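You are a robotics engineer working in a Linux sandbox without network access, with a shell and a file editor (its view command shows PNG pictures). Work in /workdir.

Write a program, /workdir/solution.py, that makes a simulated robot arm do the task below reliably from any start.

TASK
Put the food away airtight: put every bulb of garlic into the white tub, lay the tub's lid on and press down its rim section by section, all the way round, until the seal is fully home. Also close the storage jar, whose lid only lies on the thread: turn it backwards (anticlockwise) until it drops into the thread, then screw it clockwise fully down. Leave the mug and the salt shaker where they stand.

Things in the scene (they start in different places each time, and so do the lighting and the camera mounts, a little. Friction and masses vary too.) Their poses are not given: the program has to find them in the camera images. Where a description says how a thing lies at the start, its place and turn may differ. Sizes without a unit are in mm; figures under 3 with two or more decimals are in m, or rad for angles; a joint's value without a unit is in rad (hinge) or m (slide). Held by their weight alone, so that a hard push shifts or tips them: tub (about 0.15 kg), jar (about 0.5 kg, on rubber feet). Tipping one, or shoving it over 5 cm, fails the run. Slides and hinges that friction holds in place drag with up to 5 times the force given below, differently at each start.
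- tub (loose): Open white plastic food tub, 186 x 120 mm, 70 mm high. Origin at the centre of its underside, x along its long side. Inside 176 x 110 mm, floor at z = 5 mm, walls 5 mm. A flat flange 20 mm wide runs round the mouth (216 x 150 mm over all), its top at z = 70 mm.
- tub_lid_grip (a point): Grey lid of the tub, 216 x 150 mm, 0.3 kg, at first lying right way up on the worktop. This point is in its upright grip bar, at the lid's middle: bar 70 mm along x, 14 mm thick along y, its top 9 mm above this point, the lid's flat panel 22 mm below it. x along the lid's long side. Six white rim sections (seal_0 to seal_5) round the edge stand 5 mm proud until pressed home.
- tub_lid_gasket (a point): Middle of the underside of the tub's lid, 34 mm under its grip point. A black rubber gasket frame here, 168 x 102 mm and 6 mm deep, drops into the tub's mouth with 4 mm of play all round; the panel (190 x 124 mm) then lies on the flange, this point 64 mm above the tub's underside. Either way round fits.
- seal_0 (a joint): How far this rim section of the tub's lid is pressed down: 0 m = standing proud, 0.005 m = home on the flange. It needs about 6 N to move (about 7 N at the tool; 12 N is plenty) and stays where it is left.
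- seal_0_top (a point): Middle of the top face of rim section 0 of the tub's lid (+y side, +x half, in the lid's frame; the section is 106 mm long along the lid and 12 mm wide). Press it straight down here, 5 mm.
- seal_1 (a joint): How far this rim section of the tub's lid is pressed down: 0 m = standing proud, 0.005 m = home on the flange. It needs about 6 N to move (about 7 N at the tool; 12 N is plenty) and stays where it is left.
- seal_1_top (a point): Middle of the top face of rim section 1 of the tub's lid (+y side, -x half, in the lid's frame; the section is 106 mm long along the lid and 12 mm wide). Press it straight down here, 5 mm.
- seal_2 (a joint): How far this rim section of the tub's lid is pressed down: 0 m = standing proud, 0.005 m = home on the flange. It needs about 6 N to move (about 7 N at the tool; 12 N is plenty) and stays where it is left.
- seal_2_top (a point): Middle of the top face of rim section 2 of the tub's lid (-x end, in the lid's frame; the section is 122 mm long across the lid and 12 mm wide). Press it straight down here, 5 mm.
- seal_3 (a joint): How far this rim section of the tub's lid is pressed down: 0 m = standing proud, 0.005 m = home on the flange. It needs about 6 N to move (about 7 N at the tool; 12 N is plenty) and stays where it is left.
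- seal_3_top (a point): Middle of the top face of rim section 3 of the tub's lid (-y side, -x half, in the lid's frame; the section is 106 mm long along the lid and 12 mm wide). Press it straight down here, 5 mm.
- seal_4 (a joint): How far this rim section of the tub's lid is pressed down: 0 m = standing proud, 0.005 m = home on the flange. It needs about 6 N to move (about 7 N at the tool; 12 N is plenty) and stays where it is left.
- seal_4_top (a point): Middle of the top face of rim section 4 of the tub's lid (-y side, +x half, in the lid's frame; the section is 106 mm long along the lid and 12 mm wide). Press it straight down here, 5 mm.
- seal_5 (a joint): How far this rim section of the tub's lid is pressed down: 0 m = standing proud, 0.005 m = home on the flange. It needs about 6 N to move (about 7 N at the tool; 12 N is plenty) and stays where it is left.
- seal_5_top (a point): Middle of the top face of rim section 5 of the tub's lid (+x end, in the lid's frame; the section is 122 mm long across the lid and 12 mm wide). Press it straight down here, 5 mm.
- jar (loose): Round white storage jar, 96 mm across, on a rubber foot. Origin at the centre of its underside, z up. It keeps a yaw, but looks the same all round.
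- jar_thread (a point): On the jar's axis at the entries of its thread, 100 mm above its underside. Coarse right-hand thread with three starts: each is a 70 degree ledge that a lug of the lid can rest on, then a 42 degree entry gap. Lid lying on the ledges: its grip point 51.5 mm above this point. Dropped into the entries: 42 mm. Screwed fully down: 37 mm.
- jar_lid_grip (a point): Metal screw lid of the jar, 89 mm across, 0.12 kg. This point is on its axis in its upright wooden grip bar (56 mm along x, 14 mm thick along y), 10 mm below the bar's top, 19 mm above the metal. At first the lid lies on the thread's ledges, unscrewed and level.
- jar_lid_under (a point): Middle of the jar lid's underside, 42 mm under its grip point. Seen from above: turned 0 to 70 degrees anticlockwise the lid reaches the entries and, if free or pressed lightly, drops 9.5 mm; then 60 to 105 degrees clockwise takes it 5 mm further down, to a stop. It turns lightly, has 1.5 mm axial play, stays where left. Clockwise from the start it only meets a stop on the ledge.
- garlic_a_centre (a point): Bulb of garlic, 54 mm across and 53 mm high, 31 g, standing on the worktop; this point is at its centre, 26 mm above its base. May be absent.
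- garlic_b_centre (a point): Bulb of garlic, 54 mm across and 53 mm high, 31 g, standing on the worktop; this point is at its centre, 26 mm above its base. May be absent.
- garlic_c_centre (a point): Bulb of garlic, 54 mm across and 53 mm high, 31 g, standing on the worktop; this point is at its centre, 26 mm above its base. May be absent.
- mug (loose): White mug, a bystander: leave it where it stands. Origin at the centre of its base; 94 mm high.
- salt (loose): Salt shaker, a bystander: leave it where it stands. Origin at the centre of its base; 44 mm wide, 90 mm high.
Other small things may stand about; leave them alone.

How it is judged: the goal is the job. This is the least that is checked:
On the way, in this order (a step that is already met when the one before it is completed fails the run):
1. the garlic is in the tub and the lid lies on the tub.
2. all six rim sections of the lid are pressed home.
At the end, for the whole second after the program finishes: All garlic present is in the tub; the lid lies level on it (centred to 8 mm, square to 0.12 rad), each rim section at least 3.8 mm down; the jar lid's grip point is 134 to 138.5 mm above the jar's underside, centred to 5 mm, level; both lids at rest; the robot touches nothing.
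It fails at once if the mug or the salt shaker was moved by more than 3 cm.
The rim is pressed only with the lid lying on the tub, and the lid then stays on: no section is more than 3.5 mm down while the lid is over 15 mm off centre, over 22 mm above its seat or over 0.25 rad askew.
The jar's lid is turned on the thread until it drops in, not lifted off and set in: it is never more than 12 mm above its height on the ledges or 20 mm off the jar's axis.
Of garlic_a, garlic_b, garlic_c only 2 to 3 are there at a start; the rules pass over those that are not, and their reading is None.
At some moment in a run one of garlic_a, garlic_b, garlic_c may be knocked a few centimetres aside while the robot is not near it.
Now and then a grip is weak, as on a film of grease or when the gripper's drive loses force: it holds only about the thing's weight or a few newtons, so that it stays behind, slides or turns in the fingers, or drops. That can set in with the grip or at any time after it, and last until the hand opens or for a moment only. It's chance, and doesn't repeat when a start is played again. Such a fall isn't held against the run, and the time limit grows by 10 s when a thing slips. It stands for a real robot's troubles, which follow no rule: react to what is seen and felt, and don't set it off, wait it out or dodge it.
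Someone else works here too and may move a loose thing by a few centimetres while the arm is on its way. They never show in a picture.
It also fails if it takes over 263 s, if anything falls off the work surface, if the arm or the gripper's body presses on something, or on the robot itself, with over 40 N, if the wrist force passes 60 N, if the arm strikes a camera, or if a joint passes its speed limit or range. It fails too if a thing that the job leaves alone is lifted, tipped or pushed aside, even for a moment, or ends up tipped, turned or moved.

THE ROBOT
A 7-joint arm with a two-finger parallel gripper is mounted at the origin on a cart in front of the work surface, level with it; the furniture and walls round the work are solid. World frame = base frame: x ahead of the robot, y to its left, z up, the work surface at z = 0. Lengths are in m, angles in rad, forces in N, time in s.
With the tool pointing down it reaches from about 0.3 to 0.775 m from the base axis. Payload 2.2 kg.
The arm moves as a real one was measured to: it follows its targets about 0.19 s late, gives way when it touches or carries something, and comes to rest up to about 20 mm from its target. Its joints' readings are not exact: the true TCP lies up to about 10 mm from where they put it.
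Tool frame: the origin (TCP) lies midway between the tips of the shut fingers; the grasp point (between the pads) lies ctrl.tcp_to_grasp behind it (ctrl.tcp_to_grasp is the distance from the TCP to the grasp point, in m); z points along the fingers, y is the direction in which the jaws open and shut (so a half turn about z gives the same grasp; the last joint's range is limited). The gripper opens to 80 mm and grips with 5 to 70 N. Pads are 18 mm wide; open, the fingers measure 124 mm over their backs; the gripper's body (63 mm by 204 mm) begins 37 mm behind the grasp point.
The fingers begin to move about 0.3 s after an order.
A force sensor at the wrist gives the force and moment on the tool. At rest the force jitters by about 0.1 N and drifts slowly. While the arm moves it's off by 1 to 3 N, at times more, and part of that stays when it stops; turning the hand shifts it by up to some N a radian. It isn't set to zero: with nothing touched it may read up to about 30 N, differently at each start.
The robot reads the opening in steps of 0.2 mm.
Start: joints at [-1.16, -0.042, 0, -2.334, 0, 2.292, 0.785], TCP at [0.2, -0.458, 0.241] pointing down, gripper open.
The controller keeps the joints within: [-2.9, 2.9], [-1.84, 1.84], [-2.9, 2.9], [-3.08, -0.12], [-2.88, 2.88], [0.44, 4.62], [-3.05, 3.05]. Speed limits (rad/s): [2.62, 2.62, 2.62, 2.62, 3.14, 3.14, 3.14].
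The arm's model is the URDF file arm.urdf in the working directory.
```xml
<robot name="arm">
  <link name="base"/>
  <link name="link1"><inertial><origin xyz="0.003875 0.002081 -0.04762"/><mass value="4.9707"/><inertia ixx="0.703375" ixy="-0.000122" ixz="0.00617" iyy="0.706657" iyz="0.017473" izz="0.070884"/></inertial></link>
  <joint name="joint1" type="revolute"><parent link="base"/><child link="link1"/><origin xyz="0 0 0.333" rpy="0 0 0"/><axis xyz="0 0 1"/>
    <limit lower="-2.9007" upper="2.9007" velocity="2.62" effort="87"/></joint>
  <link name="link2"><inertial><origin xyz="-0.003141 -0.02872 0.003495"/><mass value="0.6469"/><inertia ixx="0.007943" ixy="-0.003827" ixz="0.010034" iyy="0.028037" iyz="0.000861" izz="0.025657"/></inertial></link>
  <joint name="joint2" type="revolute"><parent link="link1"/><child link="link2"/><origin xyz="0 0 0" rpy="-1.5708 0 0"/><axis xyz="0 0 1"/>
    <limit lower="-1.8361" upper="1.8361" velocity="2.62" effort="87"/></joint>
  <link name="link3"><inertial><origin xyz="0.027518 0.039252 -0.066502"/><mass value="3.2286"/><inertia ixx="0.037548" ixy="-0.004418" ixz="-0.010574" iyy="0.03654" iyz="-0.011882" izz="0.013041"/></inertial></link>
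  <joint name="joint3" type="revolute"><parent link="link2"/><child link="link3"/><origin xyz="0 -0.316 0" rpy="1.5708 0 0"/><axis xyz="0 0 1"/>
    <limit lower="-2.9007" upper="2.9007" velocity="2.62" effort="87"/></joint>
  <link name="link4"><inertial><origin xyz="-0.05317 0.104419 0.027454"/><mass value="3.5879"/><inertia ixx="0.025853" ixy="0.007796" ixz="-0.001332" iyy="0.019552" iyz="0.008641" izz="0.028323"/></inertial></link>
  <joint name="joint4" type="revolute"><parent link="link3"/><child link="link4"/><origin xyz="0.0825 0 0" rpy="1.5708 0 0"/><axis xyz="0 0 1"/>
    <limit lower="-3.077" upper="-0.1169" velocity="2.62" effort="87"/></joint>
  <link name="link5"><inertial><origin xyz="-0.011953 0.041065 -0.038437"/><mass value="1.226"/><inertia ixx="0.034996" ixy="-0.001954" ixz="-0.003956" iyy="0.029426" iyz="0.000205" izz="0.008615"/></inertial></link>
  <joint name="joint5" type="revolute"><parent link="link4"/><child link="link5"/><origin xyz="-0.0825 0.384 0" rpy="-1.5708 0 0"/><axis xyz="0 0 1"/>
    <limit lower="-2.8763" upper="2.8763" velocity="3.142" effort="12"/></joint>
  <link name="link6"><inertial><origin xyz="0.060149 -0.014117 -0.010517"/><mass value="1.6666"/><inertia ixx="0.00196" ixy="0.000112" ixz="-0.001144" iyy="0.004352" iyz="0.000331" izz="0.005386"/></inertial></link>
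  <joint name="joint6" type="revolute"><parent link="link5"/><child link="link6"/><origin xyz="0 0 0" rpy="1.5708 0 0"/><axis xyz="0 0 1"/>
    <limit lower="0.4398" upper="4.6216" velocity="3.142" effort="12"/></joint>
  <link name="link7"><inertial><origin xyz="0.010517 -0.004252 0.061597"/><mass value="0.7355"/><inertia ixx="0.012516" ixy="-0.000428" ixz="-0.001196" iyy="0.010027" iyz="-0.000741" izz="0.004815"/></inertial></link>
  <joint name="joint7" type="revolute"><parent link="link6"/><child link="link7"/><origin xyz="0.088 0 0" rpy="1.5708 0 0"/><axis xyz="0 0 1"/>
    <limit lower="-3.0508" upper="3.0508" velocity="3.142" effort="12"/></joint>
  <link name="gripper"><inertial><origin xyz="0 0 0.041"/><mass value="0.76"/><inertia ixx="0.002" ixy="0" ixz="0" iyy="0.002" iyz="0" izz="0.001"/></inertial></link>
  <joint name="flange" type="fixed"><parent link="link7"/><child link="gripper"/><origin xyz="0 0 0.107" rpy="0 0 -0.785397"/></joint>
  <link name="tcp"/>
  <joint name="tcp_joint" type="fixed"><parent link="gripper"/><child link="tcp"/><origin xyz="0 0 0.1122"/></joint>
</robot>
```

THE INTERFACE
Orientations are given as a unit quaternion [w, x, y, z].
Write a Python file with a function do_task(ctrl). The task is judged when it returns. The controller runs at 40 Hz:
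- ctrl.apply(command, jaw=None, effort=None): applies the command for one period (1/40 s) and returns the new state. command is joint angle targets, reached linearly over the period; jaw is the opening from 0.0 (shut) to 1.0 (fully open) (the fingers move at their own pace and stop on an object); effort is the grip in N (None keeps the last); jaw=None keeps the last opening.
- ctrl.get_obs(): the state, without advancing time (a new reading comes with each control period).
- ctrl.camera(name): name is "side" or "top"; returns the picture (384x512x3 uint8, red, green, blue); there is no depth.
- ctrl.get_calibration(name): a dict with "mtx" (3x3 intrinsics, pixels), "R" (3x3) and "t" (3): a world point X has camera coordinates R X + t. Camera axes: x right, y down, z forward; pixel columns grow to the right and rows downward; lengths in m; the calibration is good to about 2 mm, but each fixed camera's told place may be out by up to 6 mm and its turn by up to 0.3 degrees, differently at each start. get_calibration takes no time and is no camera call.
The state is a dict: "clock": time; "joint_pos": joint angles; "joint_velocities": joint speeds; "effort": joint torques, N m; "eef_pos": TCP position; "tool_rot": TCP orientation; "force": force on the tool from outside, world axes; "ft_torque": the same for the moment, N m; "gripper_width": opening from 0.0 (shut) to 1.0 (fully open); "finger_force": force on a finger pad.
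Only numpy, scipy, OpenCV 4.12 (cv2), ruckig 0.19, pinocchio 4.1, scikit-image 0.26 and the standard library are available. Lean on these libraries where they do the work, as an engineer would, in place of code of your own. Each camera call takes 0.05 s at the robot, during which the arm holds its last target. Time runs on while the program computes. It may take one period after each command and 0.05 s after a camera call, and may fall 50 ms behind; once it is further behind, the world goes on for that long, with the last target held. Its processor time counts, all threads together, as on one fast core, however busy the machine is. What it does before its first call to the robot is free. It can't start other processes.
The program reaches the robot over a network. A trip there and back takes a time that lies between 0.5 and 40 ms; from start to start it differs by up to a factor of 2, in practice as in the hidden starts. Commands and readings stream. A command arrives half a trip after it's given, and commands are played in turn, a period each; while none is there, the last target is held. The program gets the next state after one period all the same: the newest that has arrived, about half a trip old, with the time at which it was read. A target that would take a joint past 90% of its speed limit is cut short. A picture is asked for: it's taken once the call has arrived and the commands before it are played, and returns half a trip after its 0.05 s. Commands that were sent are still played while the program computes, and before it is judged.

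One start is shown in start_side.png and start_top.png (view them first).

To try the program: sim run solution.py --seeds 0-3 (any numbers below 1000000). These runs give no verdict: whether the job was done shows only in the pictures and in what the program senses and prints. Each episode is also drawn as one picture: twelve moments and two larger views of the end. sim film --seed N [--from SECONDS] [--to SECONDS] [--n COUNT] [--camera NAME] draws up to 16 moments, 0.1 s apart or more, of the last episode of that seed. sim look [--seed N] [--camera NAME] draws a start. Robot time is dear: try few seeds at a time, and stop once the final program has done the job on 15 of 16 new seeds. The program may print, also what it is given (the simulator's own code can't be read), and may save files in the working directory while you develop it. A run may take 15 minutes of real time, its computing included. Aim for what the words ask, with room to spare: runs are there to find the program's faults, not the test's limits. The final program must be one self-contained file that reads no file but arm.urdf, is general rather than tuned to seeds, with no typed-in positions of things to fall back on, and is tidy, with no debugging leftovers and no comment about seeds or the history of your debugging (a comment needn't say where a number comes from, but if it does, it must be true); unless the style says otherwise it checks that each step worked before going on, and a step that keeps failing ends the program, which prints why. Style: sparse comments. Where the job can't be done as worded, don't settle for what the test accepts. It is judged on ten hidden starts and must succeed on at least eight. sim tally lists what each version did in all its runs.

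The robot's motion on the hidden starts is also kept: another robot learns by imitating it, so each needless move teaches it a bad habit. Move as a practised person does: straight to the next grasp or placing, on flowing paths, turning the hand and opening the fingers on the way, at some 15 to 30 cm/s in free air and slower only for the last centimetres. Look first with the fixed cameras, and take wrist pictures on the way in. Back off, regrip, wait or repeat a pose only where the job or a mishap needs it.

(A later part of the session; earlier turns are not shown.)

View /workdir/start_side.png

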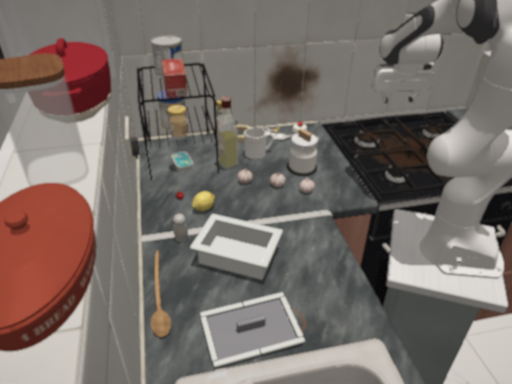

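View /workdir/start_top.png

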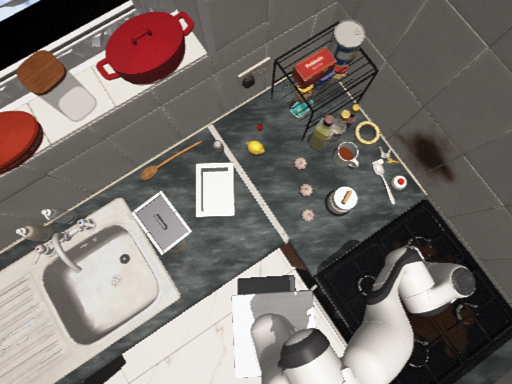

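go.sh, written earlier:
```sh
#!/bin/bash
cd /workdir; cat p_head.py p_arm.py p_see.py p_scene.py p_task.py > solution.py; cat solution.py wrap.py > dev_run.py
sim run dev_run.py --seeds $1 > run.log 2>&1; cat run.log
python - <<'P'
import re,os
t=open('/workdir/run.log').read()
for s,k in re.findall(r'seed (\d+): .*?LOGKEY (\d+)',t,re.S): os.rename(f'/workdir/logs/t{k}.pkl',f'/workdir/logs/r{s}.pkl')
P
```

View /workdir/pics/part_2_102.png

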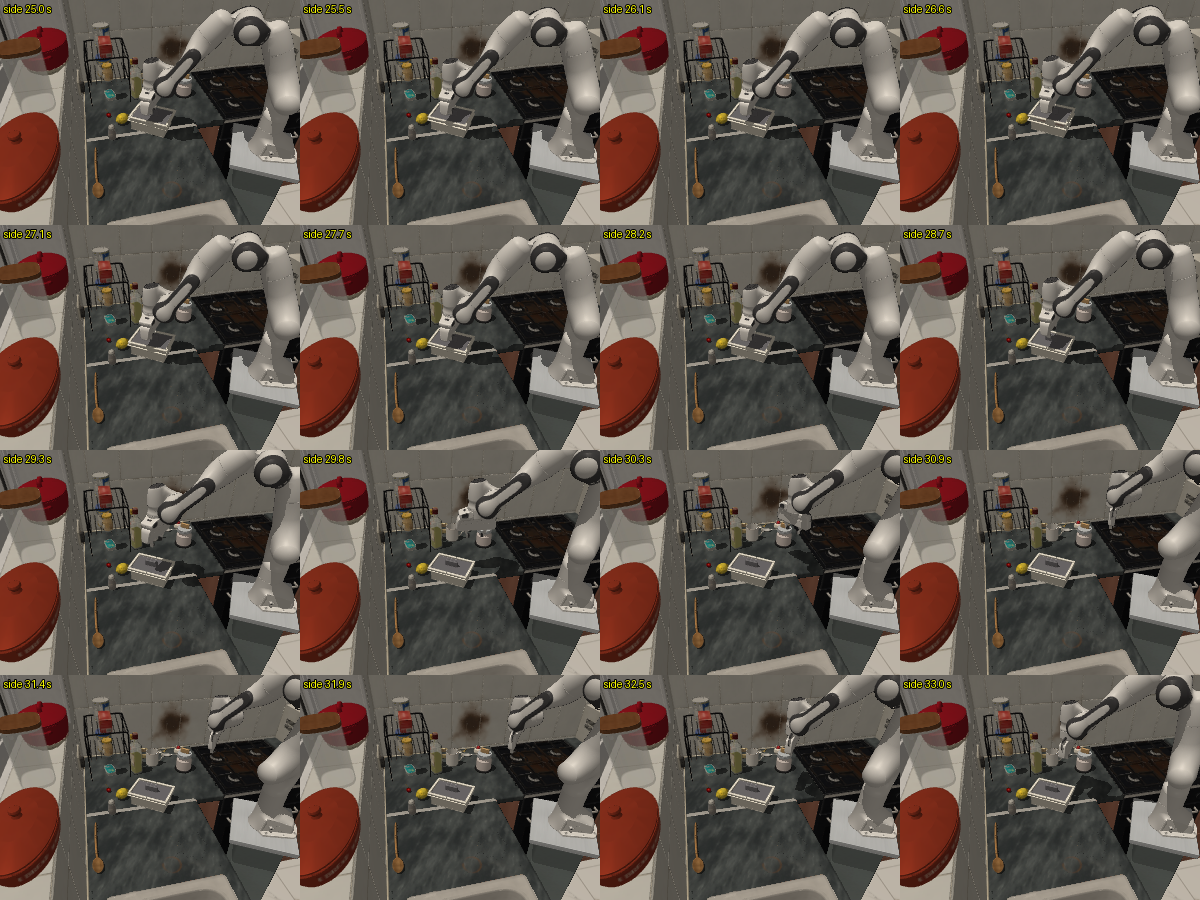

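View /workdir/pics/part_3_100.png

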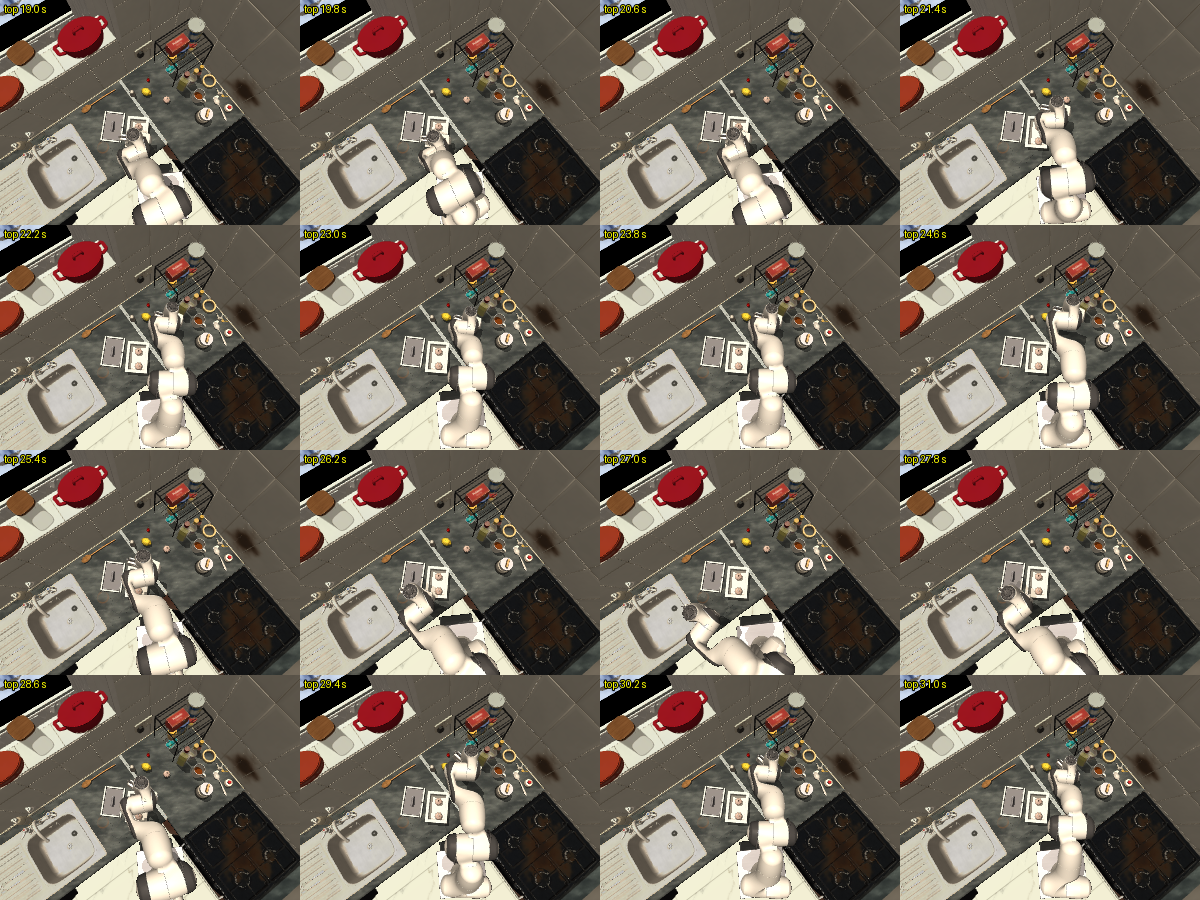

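```bash
cd /workdir && cat go.sh wrap.py show.py
```

```text
#!/bin/bash
cd /workdir; cat p_head.py p_arm.py p_see.py p_scene.py p_task.py > solution.py; cat solution.py wrap.py $2 > dev_run.py
sim run dev_run.py --seeds $1 > run.log 2>&1; cat run.log
python - <<'P'
import re,os
t=open('/workdir/run.log').read()
for s,k in re.findall(r'seed (\d+): .*?LOGKEY (\d+)',t,re.S): os.rename(f'/workdir/logs/t{k}.pkl',f'/workdir/logs/r{s}.pkl')
P


_inner = do_task
FAULTS = {}
def do_task(ctrl):
    import pickle, traceback, time
    np.set_printoptions(precision=1, suppress=True, linewidth=200)
    class Rec:
        def __init__(s): s.log=[]; s.pics=[]; s.tcp_to_grasp=ctrl.tcp_to_grasp; s.arm=None; s.t=time.process_time(); s.stack=[]; s.calls={}; s.job=None
        def get_obs(s): return ctrl.get_obs()
        def get_calibration(s,n): return ctrl.get_calibration(n)
        def camera(s,n):
            o=ctrl.get_obs(); im=ctrl.camera(n); s.pics.append((n,o,ctrl.get_obs(),im,s.arm.offset.copy())); return im
        def apply(s,c,jaw=None,effort=None):
            dt=time.process_time()-s.t
            if 'apply' in FAULTS: jaw,effort=FAULTS['apply'](s,jaw,effort)
            o=ctrl.apply(c,jaw=jaw,effort=effort); a=s.arm; s.t=time.process_time()
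            s.log.append(dict(o,cmd=c,jaw=jaw,ref=np.r_[a.plane.pos[:2],a.height.pos,a.plane.pos[2:]],off=a.eased_offset.copy(),push=a.push,zero=a.zero.copy(),cpu=dt,integ=a.integral.copy())); return o
    r=Rec(); init=Arm.__init__
    def hook(s,c): r.arm=s; init(s,c)
    Arm.__init__=hook
    def trace(cls,name,show):
        f=getattr(cls,name)
        def g(s,*a,**k):
            if cls is Job: r.job=s
            z0,y0,t0=r.arm.position[2],r.arm.yaw,r.arm.clock
            r.calls[name]=r.calls.get(name,0)+1; r.stack.append((name,t0))
            if 'enter' in FAULTS: FAULTS['enter'](r,name)
            v=f(s,*a,**k); r.stack.pop()
            m=show(s,a,v,z0,y0)
            if m is not None: print('%6.2f %s%s'%(r.arm.clock,' '*len(r.stack),name),m)
            return v
        setattr(cls,name,g)
    A=lambda: r.arm
    base=lambda s,a,v,z0,y0:'-> %s z %.1f dz %.1f dyaw %.2f w %.1f'%(v,1e3*A().position[2],1e3*(A().position[2]-z0),A().yaw-y0,1e3*A().width)
    for n in ('grip_jar_lid','find_thread','screw_down','pick_garlic','put_garlic','seat_lid','look_from_aside'): trace(Job,n,base)
    trace(Job,'touch',lambda s,a,v,z0,y0:None if v and r.stack[-1][0]=='reach_section' else '-> %s off %.1f'%(v,1e3*(A().position[2]-a[0])))
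    for n in ('lower','approach','reach_section','twist'): trace(Job,n,lambda s,a,v,z0,y0:None if v else base(s,a,v,z0,y0))
    trace(Job,'press_home',lambda s,a,v,z0,y0:'-> %s top %.1f sunk %.1f slide %.1f N end %.1f N'%(v,1e3*z0,1e3*(z0-A().position[2]),s.seal_force,A().wrench[2]))
    trace(Job,'plan_garlic_grasp',lambda s,a,v,z0,y0:'%s %s'%(1e3*s.scene.garlic[a[0]],v) if r.stack[-1:] and (v.tilt.any() or v.merit<0.003) else None)
    trace(Job,'garlic_is_missing',lambda s,a,v,z0,y0:'%s %s'%(v,s.scene.stowed_garlic() and 1e3*np.array(s.scene.stowed_garlic())))
    trace(Job,'count_garlic',lambda s,a,v,z0,y0:'%s %s'%(1e3*np.array(s.scene.garlic),1e3*np.array(s.stowed)))
    trace(Scene,'track',lambda s,a,v,z0,y0:None if v is a[2] else '%s %s'%('tub' if a[0] is TUB else 'lid',1e3*(v-a[2])))
    trace(Scene,'locate_held_lid',lambda s,a,v,z0,y0:str(1e3*(v-a[0])))
    trace(Scene,'locate_fallen_lid',lambda s,a,v,z0,y0:'%s tub %s'%(1e3*s.lid,1e3*s.tub))
    trace(Scene,'jar_is_in_place',lambda s,a,v,z0,y0:None if v else 'False')
    try: _inner(r)
    except Exception: print(traceback.format_exc())
    cal={n:ctrl.get_calibration(n) for n in('top','side')}; k='%08d'%(abs(cal['top']['t'][0])*1e8)
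    pickle.dump(dict(log=r.log,pics=r.pics,cal=cal),open(f'logs/t{k}.pkl','wb')); print('LOGKEY',k)
import pickle,sys,numpy as np,pinocchio as pin
np.set_printoptions(precision=1,suppress=True,linewidth=220,floatmode='fixed')
d=pickle.load(open(f'logs/r{sys.argv[1]}.pkl','rb')); a,b=map(float,sys.argv[2:4]); st=int(sys.argv[4]) if len(sys.argv)>4 else 3
L=d['log']; T=np.array([l['clock'] for l in L]); REF=np.array([l['ref'] for l in L])
for i,l in enumerate(L):
    if a<=l['clock']<=b and i%st==0:
        R=pin.Quaternion(*l['tool_rot']).matrix(); p=l['eef_pos']+l['off']; r=np.array([np.interp(l['clock']-.105,T,REF[:,k]) for k in range(4)])
        print('%.2f'%l['clock'],p*1e3,'e',(p-r[:3])*1e3,'yaw %.3f %.3f'%(np.arctan2(R[1,0],R[0,0]),l['ref'][3]),'tilt',R[:2,2]*1e3,'F',l['force']-l['zero'][:3],'M',(l['ft_torque']-l['zero'][3:])*100,'w%.1f ff%.0f'%(l['gripper_width']*80,l['finger_force']),'push',l['push'] and round(l['push'],1))
```

```bash
cd /workdir && ./go.sh 100; ./go.sh 102
```

```text
seed 100: ran (48.71 s, 0.33 s of it while the program computed)
  peaks (forces smoothed over 0.04 s; joint_speed as a share of its limit): {'wrist_N': 21.2, 'joint_speed': 0.46}; upsets: ['garlic_c knocked at 7.6 s']
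  printed:
      3.34  touch -> True off 0.3
      4.07 grip_jar_lid -> True z 124.8 dz -109.3 dyaw 2.23 w 13.8
      5.44 find_thread -> None z 122.8 dz -2.0 dyaw 0.86 w 16.9
      8.22 screw_down -> True z 118.0 dz -4.9 dyaw -2.26 w 13.8
     11.79 pick_garlic -> True z 17.6 dz -105.8 dyaw 0.04 w 50.0
     14.88 put_garlic -> True z 49.5 dz 31.9 dyaw 0.21 w 55.9
     17.40 pick_garlic -> True z 16.2 dz -33.3 dyaw 0.05 w 48.9
     20.66 put_garlic -> True z 50.7 dz 34.5 dyaw -0.06 w 54.8
     23.68 pick_garlic -> True z 16.1 dz -34.6 dyaw -0.21 w 49.4
     27.05 put_garlic -> True z 50.8 dz 34.8 dyaw 0.21 w 54.5
     28.24 garlic_is_missing False None
     31.25   locate_held_lid [ 0.9 -1.1  0.3  6.  10.  -5.4]
     32.15  touch -> True off -0.6
     33.05 seat_lid -> True z 93.9 dz 63.7 dyaw 0.03 w 34.6
     35.36 press_home -> True top 80.9 sunk 5.0 slide 9.6 N end 14.9 N
     37.47 press_home -> True top 81.8 sunk 6.1 slide 12.2 N end 18.5 N
     39.50 press_home -> True top 81.0 sunk 5.2 slide 12.7 N end 17.3 N
     41.68 press_home -> True top 80.3 sunk 4.6 slide 13.1 N end 18.2 N
     44.14 press_home -> True top 80.5 sunk 4.6 slide 11.8 N end 15.4 N
     46.38 press_home -> True top 80.9 sunk 4.9 slide 7.5 N end 12.5 N
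    Done.
    LOGKEY 07111476
seed 100 drawn, picture: /workdir/pics/film_44_100.png
1 run
seed 102: ran (41.8 s, 0.3 s of it while the program computed)
  peaks (forces smoothed over 0.04 s; joint_speed as a share of its limit): {'wrist_N': 20.93, 'joint_speed': 0.6}; upsets: ['garlic_a was moved 26 mm at 2.9 s', 'garlic_b knocked at 12.3 s']
  printed:
      3.63  touch -> True off -0.2
      4.34 grip_jar_lid -> True z 124.5 dz -109.6 dyaw 2.73 w 13.8
      5.02 find_thread -> None z 124.1 dz -0.4 dyaw 0.30 w 13.8
      7.57 screw_down -> True z 119.2 dz -4.9 dyaw -2.06 w 13.8
     11.06 pick_garlic -> True z 17.3 dz -108.1 dyaw -0.90 w 49.1
     13.88 put_garlic -> True z 50.8 dz 33.4 dyaw 1.10 w 54.3
     16.79 pick_garlic -> True z 16.2 dz -34.6 dyaw -1.10 w 50.2
     19.43 put_garlic -> True z 58.2 dz 42.0 dyaw 1.10 w 56.1
     21.22 garlic_is_missing False [ 42.  -55.7]
     24.93   locate_held_lid [-4.6  5.2 -0.  -3.  24.6 16.2]
     25.88  touch -> True off 2.7
     26.80 seat_lid -> True z 90.7 dz 69.0 dyaw 1.55 w 34.8
     29.10 press_home -> True top 83.2 sunk 7.4 slide 12.4 N end 18.4 N
     30.96 press_home -> True top 81.7 sunk 5.8 slide 8.3 N end 14.0 N
     33.19 press_home -> True top 80.7 sunk 5.0 slide 13.1 N end 18.2 N
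     35.19 press_home -> True top 80.0 sunk 4.1 slide 8.9 N end 15.5 N
     37.45 press_home -> True top 80.7 sunk 4.8 slide 11.9 N end 15.7 N
     39.48 press_home -> True top 81.6 sunk 5.7 slide 12.3 N end 17.3 N
    Done.
    LOGKEY 07855193
seed 102 drawn, picture: /workdir/pics/film_45_102.png
1 run
```

```bash
cd /workdir && python show.py 102 21.2 29.2 4; echo; python show.py 100 4.0 6.2 2
```

```bash
cd /workdir && sim tally | tail -20; sim --help 2>&1 | head -30
```

```text
21.29 [419.5 308.6  87.4] e [-2.3  1.0 -1.6] yaw 1.519 1.506 tilt [-1.2 -0.7] F [ 0.5 -0.4 -0.8] M [-6.0 -3.6 -1.3] w45.0 ff0 push None
21.39 [420.7 307.1  77.9] e [-0.9 -0.8 -0.7] yaw 1.510 1.506 tilt [-1.5 -1.1] F [ 0.6 -0.3 -0.0] M [-11.6  -5.5  -1.8] w45.0 ff0 push None
21.49 [421.9 307.0  66.6] e [ 0.3 -0.8  1.6] yaw 1.506 1.506 tilt [0.2 0.1] F [0.5 0.1 1.1] M [-10.9  -7.7  -2.0] w45.0 ff0 push None
21.59 [422.2 307.2  51.5] e [ 0.6 -0.6  2.4] yaw 1.506 1.506 tilt [0.7 0.4] F [1.1 0.5 0.6] M [-7.0 -4.1  0.3] w45.0 ff0 push None
21.69 [422.1 307.2  35.9] e [ 0.4 -0.6  1.8] yaw 1.506 1.506 tilt [0.1 0.0] F [ 1.3  0.2 -0.7] M [-8.9 -5.4 -0.5] w45.0 ff0 push None
21.79 [421.9 307.1  24.8] e [ 0.3 -0.7  0.6] yaw 1.506 1.506 tilt [-0.6 -0.5] F [ 0.8  0.4 -1.2] M [-8.6 -4.6 -0.8] w45.0 ff0 push None
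21.89 [422.2 307.3  21.6] e [ 0.6 -0.5  0.4] yaw 1.506 1.506 tilt [-0.3 -0.3] F [ 0.6 -0.2 -0.4] M [-8.8 -6.2 -0.1] w45.0 ff0 push None
21.99 [422.4 307.5  21.7] e [ 0.8 -0.4  0.7] yaw 1.506 1.506 tilt [0.6 0.3] F [ 0.8 -0.1  0.0] M [-9.1 -5.7 -0.6] w42.9 ff0 push None
22.09 [422.4 307.5  21.7] e [ 0.8 -0.4  0.7] yaw 1.506 1.506 tilt [0.5 0.3] F [ 0.8 -0.1  0.2] M [-9.0 -5.5 -0.8] w34.2 ff0 push None
22.19 [422.4 307.5  21.7] e [ 0.8 -0.4  0.7] yaw 1.506 1.506 tilt [0.6 0.3] F [ 0.7 -0.2  0.0] M [-9.2 -4.9 -1.0] w24.5 ff0 push None
22.29 [422.4 307.5  21.7] e [ 0.8 -0.3  0.7] yaw 1.506 1.506 tilt [0.8 0.5] F [ 2.5 -0.2 -1.2] M [ -7.5 -40.7   0.9] w14.5 ff1 push None
22.39 [422.4 307.6  21.7] e [ 0.8 -0.3  0.7] yaw 1.506 1.506 tilt [0.9 0.6] F [ 1.4 -0.7  0.8] M [-19.2 -36.6   6.3] w13.6 ff60 push None
22.49 [422.5 307.6  21.7] e [ 0.9 -0.2  0.7] yaw 1.506 1.506 tilt [1.0 0.6] F [ 1.2 -0.6  0.2] M [-19.0 -39.1   6.3] w13.6 ff60 push None
22.59 [422.6 307.8  22.7] e [ 1.0 -0.1  0.2] yaw 1.506 1.506 tilt [1.5 1.0] F [ 1.1  0.0 -5.6] M [-7.0 -8.9 -1.0] w13.6 ff60 push None
22.69 [422.1 307.5  27.5] e [ 0.5 -0.3 -1.9] yaw 1.506 1.506 tilt [ 0.1 -0.0] F [ 0.5  0.1 -6.9] M [-10.0  -6.5  -1.5] w13.6 ff60 push None
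22.79 [421.9 307.4  41.0] e [ 0.3 -0.4 -3.3] yaw 1.506 1.506 tilt [-0.9 -0.7] F [ 1.3 -0.7 -5.9] M [-10.0  -6.1  -1.3] w13.6 ff60 push None
22.89 [422.4 307.7  62.1] e [ 0.8 -0.1 -2.7] yaw 1.506 1.506 tilt [-0.0 -0.1] F [ 1.7 -1.3 -5.0] M [-8.1 -6.9 -1.2] w13.6 ff60 push None
22.99 [422.8 308.1  86.0] e [ 1.2  0.3 -0.8] yaw 1.506 1.507 tilt [1.7 1.2] F [-0.2  0.1 -5.4] M [-7.7 -8.7 -1.2] w13.6 ff60 push None
23.09 [422.7 308.0 108.5] e [1.1 0.2 0.7] yaw 1.506 1.514 tilt [2.6 1.9] F [ 0.7  0.5 -4.2] M [-8.9 -8.2 -1.4] w13.6 ff60 push None
23.19 [422.5 307.4 125.2] e [0.2 0.8 1.6] yaw 1.512 1.548 tilt [3.0 2.1] F [ 0.8  0.3 -2.5] M [-0.6 -1.7 -3.8] w13.6 ff60 push None
23.29 [424.4 302.6 132.9] e [-1.3  2.1  1.1] yaw 1.547 1.620 tilt [2.6 1.8] F [ 0.8  1.9 -2.7] M [11.3  3.5 -4.2] w13.6 ff60 push None
23.39 [430.3 289.7 133.0] e [-2.7  2.3 -0.7] yaw 1.620 1.727 tilt [0.1 0.0] F [ 0.4  1.1 -3.4] M [10.2  3.1 -3.9] w13.6 ff60 push None
23.49 [441.0 268.8 131.2] e [-3.0  1.2 -2.5] yaw 1.728 1.855 tilt [-3.9 -2.4] F [-0.1  0.9 -3.9] M [ 0.2  0.7 -2.3] w13.6 ff60 push None
23.59 [455.6 243.7 131.4] e [-1.7 -0.1 -2.3] yaw 1.855 1.986 tilt [-3.6 -2.0] F [ 1.3 -0.5 -5.4] M [-11.7  -8.9  -0.2] w13.6 ff60 push None
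23.69 [470.2 218.3 132.7] e [-0.7 -1.0 -1.0] yaw 1.984 2.117 tilt [-1.1 -0.5] F [ 0.8  0.8 -5.2] M [-15.3 -12.0   0.1] w13.6 ff60 push None
23.79 [483.8 193.9 133.8] e [-0.7 -1.0  0.1] yaw 2.114 2.248 tilt [ 0.0 -0.0] F [-0.8 -0.8 -5.0] M [-14.3 -10.7   1.4] w13.6 ff60 push None
23.89 [496.9 170.1 134.1] e [-1.3 -0.3  0.4] yaw 2.246 2.378 tilt [-0.3 -0.1] F [ 0.5 -0.8 -3.5] M [-13.2  -9.3   0.9] w13.6 ff60 push None
23.99 [510.1 146.3 133.8] e [-1.7  0.3  0.0] yaw 2.377 2.509 tilt [-1.0 -0.3] F [ 0.1 -1.8 -4.3] M [-13.1  -8.8   2.6] w13.6 ff60 push None
24.09 [523.7 122.0 133.2] e [-1.7  0.5 -0.5] yaw 2.508 2.640 tilt [-1.7 -0.4] F [ 0.5 -0.5 -4.8] M [-12.6 -10.1   2.8] w13.6 ff60 push None
24.19 [537.5  97.2 132.7] e [-1.5  0.1 -1.0] yaw 2.639 2.771 tilt [-2.2 -0.4] F [ 0.1 -0.1 -4.1] M [-14.4 -11.9   3.1] w13.6 ff60 push None
24.29 [551.4  72.3 132.5] e [-1.3 -0.3 -1.2] yaw 2.769 2.892 tilt [-2.4 -0.4] F [ 2.7  1.5 -4.6] M [-16.9 -13.4   3.9] w13.6 ff60 push None
24.39 [564.4  48.8 132.5] e [-1.0 -1.0 -1.1] yaw 2.890 2.983 tilt [-2.4 -0.3] F [ 2.7  0.6 -4.8] M [-28.4 -19.2   6.6] w13.6 ff60 push None
24.49 [574.4  30.8 130.6] e [-0.6 -1.6 -0.7] yaw 2.981 3.037 tilt [-1.8 -0.1] F [ 2.2 -1.7 -4.6] M [-33.7 -22.8   7.5] w13.6 ff60 push None
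24.59 [579.9  20.4 125.3] e [-1.0 -1.5 -1.0] yaw 3.034 3.057 tilt [-3.9 -0.2] F [ 1.3 -2.1 -4.7] M [-33.6 -22.0   7.8] w13.6 ff60 push None
24.69 [581.5  17.2 119.5] e [-1.6 -0.8 -1.6] yaw 3.054 3.059 tilt [-6.0 -0.2] F [ 1.3 -0.9 -4.4] M [-26.1 -17.8   6.6] w13.6 ff60 push None
24.95 [581.3  17.7 105.8] e [-2.1  0.1 -2.2] yaw 3.056 3.059 tilt [-5.7 -0.2] F [ 0.3 -0.3 -4.8] M [-16.6 -14.8   4.6] w13.6 ff60 push None
25.05 [581.1  17.7 101.6] e [-2.2  0.1 -3.3] yaw 3.056 3.059 tilt [-6.2 -0.2] F [-0.2  0.0 -1.6] M [ 1.1  2.5 -0.7] w13.6 ff60 push None
25.15 [582.3  17.2 102.0] e [-2.0  0.7 -2.7] yaw 3.058 3.061 tilt [-4.8 -0.1] F [-0.3  1.2  0.0] M [10.3  8.4 -0.3] w13.6 ff60 push None
25.25 [585.9  14.6 102.4] e [-0.8  0.8 -0.5] yaw 3.061 3.062 tilt [-1.4 -0.0] F [0.5 0.2 0.3] M [ 2.8 -3.0 -0.3] w13.6 ff60 push None
25.35 [587.7  12.5  99.9] e [-0.3  0.1  0.5] yaw 3.061 3.062 tilt [-2.0 -0.0] F [ 0.5  0.2 -0.2] M [-3.2 -3.9 -1.1] w13.6 ff60 push None
25.45 [587.3  12.2  96.6] e [-0.7 -0.1  0.3] yaw 3.061 3.062 tilt [-3.9 -0.1] F [ 0.0  0.7 -0.0] M [ 6.0  3.3 -0.8] w13.6 ff60 push None
25.55 [587.0  12.2  92.9] e [-0.9 -0.2 -0.4] yaw 3.061 3.062 tilt [-4.5 -0.1] F [ 0.1 -0.2  0.4] M [ 5.3  3.1 -0.6] w13.6 ff60 push None
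25.65 [587.1  12.2  89.5] e [-0.9 -0.1 -0.9] yaw 3.061 3.062 tilt [-3.7 -0.1] F [-0.9  0.3  2.9] M [-16.3  -3.5  -3.0] w13.6 ff60 push None
25.75 [588.4  12.2  89.0] e [ 0.4 -0.1  1.7] yaw 3.061 3.062 tilt [2.4 0.0] F [-0.2  0.2  3.1] M [-18.0  -7.1  -5.9] w13.6 ff60 push None
25.85 [588.8  12.2  88.7] e [ 0.8 -0.1  4.3] yaw 3.061 3.062 tilt [4.1 0.0] F [-1.0  0.0  4.1] M [-16.4  -4.3  -4.3] w13.6 ff60 push None
25.95 [589.2  12.2  87.8] e [ 1.2 -0.1  6.4] yaw 3.061 3.062 tilt [6.4 0.1] F [-1.7  0.9  6.7] M [-29.3  -4.8  -7.9] w13.6 ff60 push 5.0
26.05 [589.4  12.3  87.7] e [ 1.4 -0.1 -0.3] yaw 3.061 3.062 tilt [6.9 0.1] F [-0.1 -0.5  6.8] M [-55.0 -40.8  -6.1] w13.6 ff60 push 5.0
26.15 [589.4  12.2  87.7] e [ 1.4 -0.1  0.1] yaw 3.061 3.062 tilt [7.0 0.1] F [ 0.3 -0.5  6.3] M [-56.1 -44.5  -5.4] w13.6 ff60 push None
26.25 [589.4  12.3  87.8] e [ 1.4 -0.1  0.1] yaw 3.061 3.062 tilt [7.1 0.1] F [-0.1 -0.6  5.9] M [-53.2 -37.0  -6.2] w13.6 ff60 push None
26.35 [589.5  12.2  88.0] e [ 1.5 -0.1  0.4] yaw 3.061 3.062 tilt [7.2 0.1] F [ 0.7 -1.2  4.8] M [-55.7 -43.1  -6.9] w13.6 ff60 push None
26.45 [589.4  12.2  88.0] e [ 1.5 -0.1  0.3] yaw 3.061 3.062 tilt [7.0 0.1] F [ 0.5 -0.8  4.7] M [-53.9 -45.5  -6.0] w13.6 ff60 push None
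26.55 [588.0  12.2  87.5] e [ 0.1 -0.1 -0.2] yaw 3.061 3.062 tilt [0.6 0.0] F [ 0.3 -0.4  4.7] M [ 3.4  6.4 -1.0] w19.7 ff0 push None
26.65 [587.4  12.2  87.2] e [-0.6 -0.1 -0.5] yaw 3.061 3.062 tilt [-2.4 -0.0] F [0.1 0.2 4.6] M [ 6.1  6.5 -0.2] w29.2 ff0 push None
26.75 [587.5  12.2  88.3] e [-0.4 -0.1 -0.8] yaw 3.061 3.062 tilt [-1.8 -0.0] F [-0.2  0.5  3.7] M [ 6.7  5.5 -0.4] w34.2 ff0 push None
26.85 [587.8  12.2  94.8] e [-0.1 -0.1 -0.8] yaw 3.061 3.062 tilt [-1.5 -0.0] F [0.3 0.1 4.5] M [ 5.6  4.3 -0.1] w34.9 ff0 push None
26.95 [588.3  12.2 106.3] e [ 0.3 -0.1  0.3] yaw 3.061 3.062 tilt [-0.2 -0.0] F [ 1.1 -0.1  4.1] M [ 3.5  4.5 -0.2] w34.9 ff0 push None
27.05 [589.7  11.0 117.1] e [0.3 0.7 1.8] yaw 3.061 3.062 tilt [1.2 0.0] F [-1.6  1.5  4.5] M [13.5 11.2 -0.7] w34.9 ff0 push None
27.15 [594.9   4.1 122.2] e [0.5 1.2 2.6] yaw 3.062 3.062 tilt [ 2.1 -0.0] F [-0.3  1.8  4.6] M [16.6 11.7 -2.0] w34.2 ff0 push None
27.25 [603.5  -9.8 122.0] e [0.2 0.6 2.0] yaw 3.062 3.062 tilt [ 1.5 -0.0] F [-0.1  0.6  4.1] M [ 9.2  8.6 -0.9] w26.6 ff0 push None
27.35 [613.8 -27.0 121.1] e [-0.0 -0.7  1.1] yaw 3.061 3.062 tilt [ 0.7 -0.0] F [ 0.5 -0.2  5.3] M [ 1.4  4.3 -0.9] w16.9 ff0 push None
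27.45 [623.3 -42.4 120.3] e [-0.1 -1.7  0.6] yaw 3.061 3.062 tilt [ 0.4 -0.0] F [ 0.1 -1.5  4.4] M [-4.8  0.5 -0.1] w7.1 ff0 push None
27.62 [631.5 -54.3 110.3] e [ 0.4 -2.1  1.0] yaw 3.061 3.062 tilt [-2.3  0.2] F [-0.1  0.5 -0.5] M [-3.0 -1.6  0.4] w0.4 ff0 push None
27.73 [631.8 -53.8  99.5] e [ 0.0 -0.6  0.2] yaw 3.062 3.062 tilt [-4.0  0.4] F [-1.0  0.8 -0.1] M [ 3.9  1.3 -0.0] w0.4 ff0 push None
27.82 [631.5 -53.2  90.7] e [-0.3  0.1 -0.6] yaw 3.063 3.062 tilt [-4.4  0.4] F [-0.7  0.6 -1.1] M [ 5.2 -0.3  0.4] w0.4 ff0 push None
27.93 [631.4 -53.1  87.3] e [-0.4  0.1 -0.5] yaw 3.063 3.062 tilt [-3.9  0.3] F [ 0.1  0.6 -0.2] M [5.9 1.0 0.9] w0.4 ff0 push None
28.02 [631.6 -53.2  86.2] e [-0.2  0.1  0.5] yaw 3.063 3.062 tilt [-2.6  0.2] F [-0.1  0.7  0.0] M [3.9 0.9 0.7] w0.4 ff0 push None
28.12 [631.7 -53.2  84.6] e [-0.1  0.1  1.2] yaw 3.063 3.062 tilt [-2.0  0.2] F [-0.3  0.8  0.3] M [2.7 0.5 0.3] w0.4 ff0 push None
28.23 [631.7 -53.2  83.2] e [-0.1  0.1  2.0] yaw 3.063 3.062 tilt [-1.4  0.1] F [-1.6  1.0  4.0] M [12.7 26.5 -2.5] w0.4 ff1 push 5.0
28.32 [631.8 -53.2  83.2] e [0.0 0.1 0.8] yaw 3.063 3.062 tilt [-1.1  0.1] F [-1.8  1.2  4.5] M [16.6 36.1 -0.5] w0.4 ff2 push 6.8
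28.43 [631.7 -53.2  83.1] e [-0.1  0.1 -0.1] yaw 3.063 3.062 tilt [-1.3  0.1] F [-0.7  1.0  6.2] M [10.0 13.4 -0.4] w0.4 ff3 push 8.6
28.52 [631.6 -53.2  83.0] e [-0.1  0.1 -0.1] yaw 3.063 3.062 tilt [-1.5  0.1] F [-1.4  1.2  9.3] M [ 7.6 25.9 -0.6] w0.4 ff5 push 10.4
28.62 [631.6 -53.1  82.9] e [-0.2  0.1 -0.1] yaw 3.063 3.062 tilt [-1.7  0.1] F [-1.9  1.1 11.6] M [ 6.6 34.5 -0.1] w0.4 ff6 push 12.2
28.73 [631.5 -53.1  82.7] e [-0.3  0.1 -0.3] yaw 3.063 3.062 tilt [-2.1  0.2] F [ 0.1  0.8 12.1] M [ 3.7 -4.2  1.3] w0.4 ff6 push 14.0
28.82 [631.4 -53.1  81.8] e [-0.4  0.1 -1.0] yaw 3.063 3.062 tilt [-2.2  0.2] F [ 1.1  0.8 12.5] M [  3.0 -27.5   1.5] w0.4 ff6 push 15.8
28.93 [631.4 -53.1  79.4] e [-0.4  0.1 -2.8] yaw 3.063 3.062 tilt [-1.9  0.2] F [ 2.5  0.6 13.3] M [  7.5 -49.1   1.6] w0.4 ff6 push 14.4
29.02 [631.6 -53.4  77.8] e [-0.2 -0.1 -2.5] yaw 3.063 3.062 tilt [-0.5 -0.0] F [-3.2  2.2 17.8] M [38.5 76.6 -4.1] w0.4 ff9 push 14.4
29.12 [631.6 -53.2  75.8] e [-0.2  0.1 -1.9] yaw 3.063 3.062 tilt [-0.4  0.1] F [-4.3  1.5 17.8] M [16.5 93.3 -2.5] w0.4 ff9 push None

4.04 [ 521.2 -374.2  124.8] e [ 1.6 -0.4  0.3] yaw 1.067 1.063 tilt [ 3.3 -2.5] F [ 2.3 -0.7 -1.1] M [-31.6 -41.1  -3.1] w13.8 ff34 push None
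4.09 [ 521.2 -374.2  124.8] e [ 1.6 -0.4  0.3] yaw 1.067 1.063 tilt [ 3.3 -2.5] F [ 1.9 -0.4 -1.2] M [-23.5 -37.6  -0.4] w13.8 ff34 push 3.0
4.14 [ 521.2 -374.2  124.8] e [ 1.6 -0.4  0.3] yaw 1.067 1.065 tilt [ 3.3 -2.5] F [ 2.1 -0.3 -1.0] M [-26.2 -41.0  -0.3] w13.8 ff34 push 3.0
4.19 [ 521.2 -374.2  124.8] e [ 1.5 -0.4 -0.0] yaw 1.067 1.073 tilt [ 3.1 -2.4] F [ 2.1 -0.5 -0.3] M [-28.7 -44.4  -0.2] w13.8 ff34 push 3.0
4.24 [ 521.0 -374.1  124.3] e [ 1.4 -0.3 -0.6] yaw 1.067 1.090 tilt [ 2.4 -1.9] F [ 3.8 -0.9  1.9] M [-41.9 -83.1  -0.7] w13.8 ff35 push 3.0
4.29 [ 521.1 -374.2  124.0] e [ 1.5 -0.4 -0.8] yaw 1.071 1.118 tilt [ 3.0 -2.3] F [ 3.6 -1.2  2.5] M [-42.0 -83.1  -7.0] w13.8 ff35 push 3.0
4.34 [ 521.1 -374.1  123.8] e [ 1.5 -0.3 -0.8] yaw 1.085 1.153 tilt [ 2.7 -2.1] F [3.4 0.3 2.7] M [-10.0 -54.6  -7.7] w13.8 ff34 push 3.0
4.39 [ 521.0 -373.8  123.4] e [ 1.3  0.0 -0.7] yaw 1.111 1.193 tilt [ 2.1 -1.5] F [2.5 0.8 4.2] M [  1.1 -38.6 -11.0] w13.8 ff34 push 3.0
4.44 [ 521.0 -373.6  123.4] e [ 1.4  0.2 -0.6] yaw 1.145 1.233 tilt [ 2.1 -1.3] F [1.6 0.7 3.6] M [-10.6 -16.6  -9.8] w13.8 ff34 push 3.0
4.49 [ 520.9 -373.5  123.3] e [ 1.3  0.3 -0.3] yaw 1.185 1.273 tilt [ 1.7 -1.0] F [1.2 0.4 4.7] M [-13.8   7.2 -10.4] w13.8 ff34 push 3.0
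4.54 [ 520.8 -373.4  123.3] e [ 1.2  0.4 -0.1] yaw 1.225 1.313 tilt [ 1.2 -0.7] F [ 0.4 -0.1  5.5] M [ -7.3  13.5 -11.8] w13.8 ff34 push 3.0
4.59 [ 520.7 -373.4  123.3] e [ 1.1  0.4 -0.1] yaw 1.265 1.353 tilt [ 0.7 -0.4] F [ 0.1 -0.1  5.0] M [  0.1  21.1 -12.5] w13.8 ff34 push 3.0
4.64 [ 520.7 -373.3  123.3] e [ 1.0  0.5 -0.0] yaw 1.305 1.393 tilt [ 0.4 -0.1] F [-0.4  0.2  4.9] M [ 1.3 28.7 -9.3] w13.8 ff34 push 3.0
4.69 [ 520.6 -373.3  123.2] e [ 1.0  0.5 -0.1] yaw 1.345 1.433 tilt [ 0.3 -0.1] F [-0.8  1.2  5.3] M [ 17.0  34.8 -13.9] w13.8 ff34 push 3.0
4.74 [ 520.6 -373.3  123.2] e [ 0.9  0.5 -0.1] yaw 1.385 1.473 tilt [ 0.2 -0.0] F [-0.3  1.5  6.1] M [ 19.7  36.8 -13.6] w13.8 ff35 push 3.0
4.79 [ 520.5 -373.3  123.2] e [ 0.9  0.5 -0.0] yaw 1.425 1.513 tilt [ 0.2 -0.0] F [-1.3  1.8  6.4] M [ 14.6  46.9 -12.1] w13.8 ff35 push 3.0
4.84 [ 520.5 -373.2  123.3] e [0.8 0.6 0.1] yaw 1.465 1.553 tilt [0.2 0.0] F [-0.5  1.7  6.5] M [ 19.2  47.8 -13.2] w13.8 ff35 push 3.0
4.89 [ 520.4 -373.2  123.3] e [0.8 0.6 0.0] yaw 1.505 1.593 tilt [0.2 0.0] F [-1.1  1.9  6.6] M [ 18.1  55.0 -13.0] w13.8 ff35 push 3.0
4.94 [ 520.4 -373.2  123.3] e [0.7 0.6 0.0] yaw 1.545 1.633 tilt [0.1 0.1] F [-0.5  0.4  2.2] M [-23.1  -0.3  -4.8] w13.8 ff26 push 3.0
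4.99 [ 520.0 -373.0  122.9] e [ 0.4  0.8 -0.4] yaw 1.586 1.673 tilt [-0.6  0.6] F [-1.2  1.0  2.7] M [-15.3   4.4  -8.7] w13.9 ff10 push 3.0
5.04 [ 519.9 -373.0  122.8] e [ 0.3  0.8 -0.5] yaw 1.627 1.713 tilt [-0.8  0.7] F [-0.5  0.1  2.9] M [-15.0   6.6  -9.1] w13.9 ff8 push 3.0
5.09 [ 519.9 -373.0  122.8] e [ 0.3  0.8 -0.3] yaw 1.667 1.753 tilt [-0.8  0.7] F [-0.6  0.7  1.8] M [ -6.0   6.4 -15.1] w14.1 ff8 push 3.0
5.14 [ 519.9 -373.0  122.8] e [ 0.3  0.8 -0.0] yaw 1.706 1.793 tilt [-0.8  0.7] F [-0.8  0.6  3.3] M [ -7.8   9.2 -16.1] w14.7 ff8 push 3.0
5.19 [ 519.9 -373.0  122.8] e [ 0.3  0.8 -0.0] yaw 1.746 1.833 tilt [-0.8  0.7] F [-0.2  1.0  3.1] M [ -5.9  15.1 -17.1] w15.4 ff8 push 3.0
5.24 [ 519.9 -373.0  122.8] e [ 0.3  0.8 -0.0] yaw 1.785 1.873 tilt [-0.8  0.7] F [-1.4  0.3  3.5] M [ -6.8  18.0 -18.2] w16.0 ff8 push 3.0
5.29 [ 519.9 -373.0  122.8] e [ 0.3  0.8 -0.0] yaw 1.825 1.913 tilt [-0.8  0.7] F [-1.5 -0.0  3.6] M [ -7.0  21.7 -18.7] w16.7 ff8 push 3.0
5.34 [ 519.9 -373.0  122.8] e [0.3 0.8 0.0] yaw 1.865 1.913 tilt [-0.8  0.7] F [-1.9  0.6  4.3] M [ -6.8  24.5 -19.4] w17.7 ff8 push 3.0
5.39 [ 519.9 -373.0  122.8] e [0.2 0.8 0.0] yaw 1.904 1.913 tilt [-0.8  0.7] F [-1.7 -0.2  3.3] M [-16.6  23.0 -26.2] w16.9 ff31 push 3.0
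5.44 [ 519.8 -373.1  122.8] e [ 0.2  0.7 -0.0] yaw 1.928 1.913 tilt [-0.8  0.7] F [-1.0  1.1  4.0] M [  8.5  16.6 -21.2] w16.9 ff31 push 3.0
5.49 [ 519.8 -373.2  122.8] e [0.1 0.6 0.0] yaw 1.928 1.912 tilt [-0.8  0.7] F [-0.7  1.4  3.9] M [  4.9  17.2 -28.3] w16.7 ff31 push 3.0
5.54 [ 519.8 -373.2  122.8] e [0.1 0.6 0.0] yaw 1.928 1.908 tilt [-0.8  0.7] F [-0.9  1.3  3.9] M [  7.9  15.6 -26.7] w16.7 ff31 push 3.0
5.59 [ 519.8 -373.2  122.8] e [ 0.1  0.6 -0.0] yaw 1.921 1.896 tilt [-0.8  0.7] F [-0.6  0.7  3.7] M [  4.8   9.3 -20.7] w16.7 ff31 push 3.0
5.64 [ 519.8 -373.2  122.8] e [0.1 0.6 0.0] yaw 1.913 1.873 tilt [-0.8  0.7] F [-0.4  0.8  3.6] M [  1.0   6.8 -13.6] w16.5 ff30 push 3.0
5.69 [ 519.7 -373.2  122.8] e [0.1 0.6 0.0] yaw 1.899 1.839 tilt [-0.8  0.7] F [ 0.4 -0.6  2.8] M [-16.6  -5.3 -17.6] w16.4 ff31 push 3.0
5.74 [ 519.7 -373.3  122.8] e [0.1 0.5 0.0] yaw 1.876 1.798 tilt [-0.8  0.7] F [ 0.8 -1.3  3.1] M [-40.4  -9.3 -15.8] w15.8 ff32 push 3.0
5.79 [ 519.7 -373.3  122.8] e [ 0.0  0.5 -0.0] yaw 1.843 1.754 tilt [-0.8  0.7] F [0.5 0.3 3.2] M [-11.4 -11.2  -7.3] w15.4 ff32 push 3.0
5.84 [ 519.7 -373.3  122.8] e [ 0.0  0.5 -0.0] yaw 1.804 1.709 tilt [-0.8  0.6] F [-0.5 -0.1  3.2] M [-14.5   6.7  -1.8] w14.9 ff33 push 3.0
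5.89 [ 519.7 -373.3  122.8] e [ 0.0  0.5 -0.0] yaw 1.761 1.664 tilt [-0.8  0.6] F [0.4 0.9 2.8] M [-9.8 -0.1 -2.2] w14.9 ff33 push 3.0
5.94 [ 519.7 -373.3  122.8] e [0.0 0.5 0.0] yaw 1.717 1.619 tilt [-0.8  0.7] F [0.1 0.3 3.1] M [-12.5 -10.7  -1.3] w14.9 ff33 push 3.0
5.99 [ 519.7 -373.3  122.8] e [ 0.0  0.5 -0.0] yaw 1.674 1.574 tilt [-0.8  0.7] F [1.7 0.5 2.8] M [-19.1 -36.1  -0.5] w14.9 ff33 push 3.0
6.04 [ 519.8 -373.4  122.9] e [0.1 0.4 0.0] yaw 1.629 1.529 tilt [-0.4  0.4] F [ 1.8 -0.5  2.9] M [-26.2 -46.6   0.2] w14.9 ff33 push 3.0
6.09 [ 519.9 -373.5  122.9] e [0.2 0.3 0.1] yaw 1.584 1.484 tilt [ 0.2 -0.1] F [ 1.9 -0.6  1.2] M [-30.8 -50.4  -0.8] w14.9 ff33 push 3.0
6.14 [ 520.0 -373.6  123.0] e [0.3 0.2 0.2] yaw 1.539 1.439 tilt [ 0.7 -0.4] F [ 1.8 -1.3  1.4] M [-34.2 -51.9   0.0] w14.9 ff33 push 3.0
6.19 [ 520.0 -373.6  123.0] e [0.4 0.2 0.1] yaw 1.493 1.394 tilt [ 0.8 -0.5] F [ 2.1 -0.9  1.0] M [-39.2 -55.9  -0.1] w14.9 ff33 push 3.0
```

```text
versions 1-3: 21 runs
version 4, dev_run.py: 1 runs, on seeds 0; peak wrist force 20 N, highest fall 5 mm, largest shift of a thing to be left alone 0 mm
version 5, dev_run.py: 2 runs, on seeds 0-1; peak wrist force 26 N, highest fall 11 mm, largest shift of a thing to be left alone 0 mm
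version 6, dev_run.py: 2 runs, on seeds 2-3; peak wrist force 27 N, highest fall 9 mm, largest shift of a thing to be left alone 0 mm
version 7, dev_run.py: 4 runs, on seeds 4-7; peak wrist force 43 N, highest fall 14 mm, largest shift of a thing to be left alone 0 mm
version 8, dev_run.py: 2 runs, on seeds 8-9; peak wrist force 23 N, highest fall 13 mm, largest shift of a thing to be left alone 0 mm
version 9, dev_run.py: 2 runs, on seeds 10-11; peak wrist force 20 N, highest fall 84 mm, largest shift of a thing to be left alone 0 mm
version 10, dev_run.py: 1 runs, on seeds 10; peak wrist force 22 N, highest fall 64 mm, largest shift of a thing to be left alone 0 mm
version 11, dev_run.py: 2 runs, on seeds 12-13; peak wrist force 21 N, highest fall 43 mm, largest shift of a thing to be left alone 0 mm
version 12, dev_run.py: 1 runs, on seeds 12; peak wrist force 8 N, highest fall 729 mm, largest shift of a thing to be left alone 0 mm
version 13, dev_run.py: 1 runs, on seeds 14; peak wrist force 22 N, highest fall 50 mm, largest shift of a thing to be left alone 0 mm
version 14, solution.py as it stands: 4 runs, on seeds 100-103; peak wrist force 24 N, highest fall 26 mm, largest shift of a thing to be left alone 0 mm
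version 15, dev_run.py: 2 runs, on seeds 100,102; peak wrist force 21 N, highest fall 20 mm, largest shift of a thing to be left alone 0 mm
usage: sim [-h] {run,look,film,tally} ...

positional arguments:
  {run,look,film,tally}

options:
  -h, --help            show this help message and exit
```

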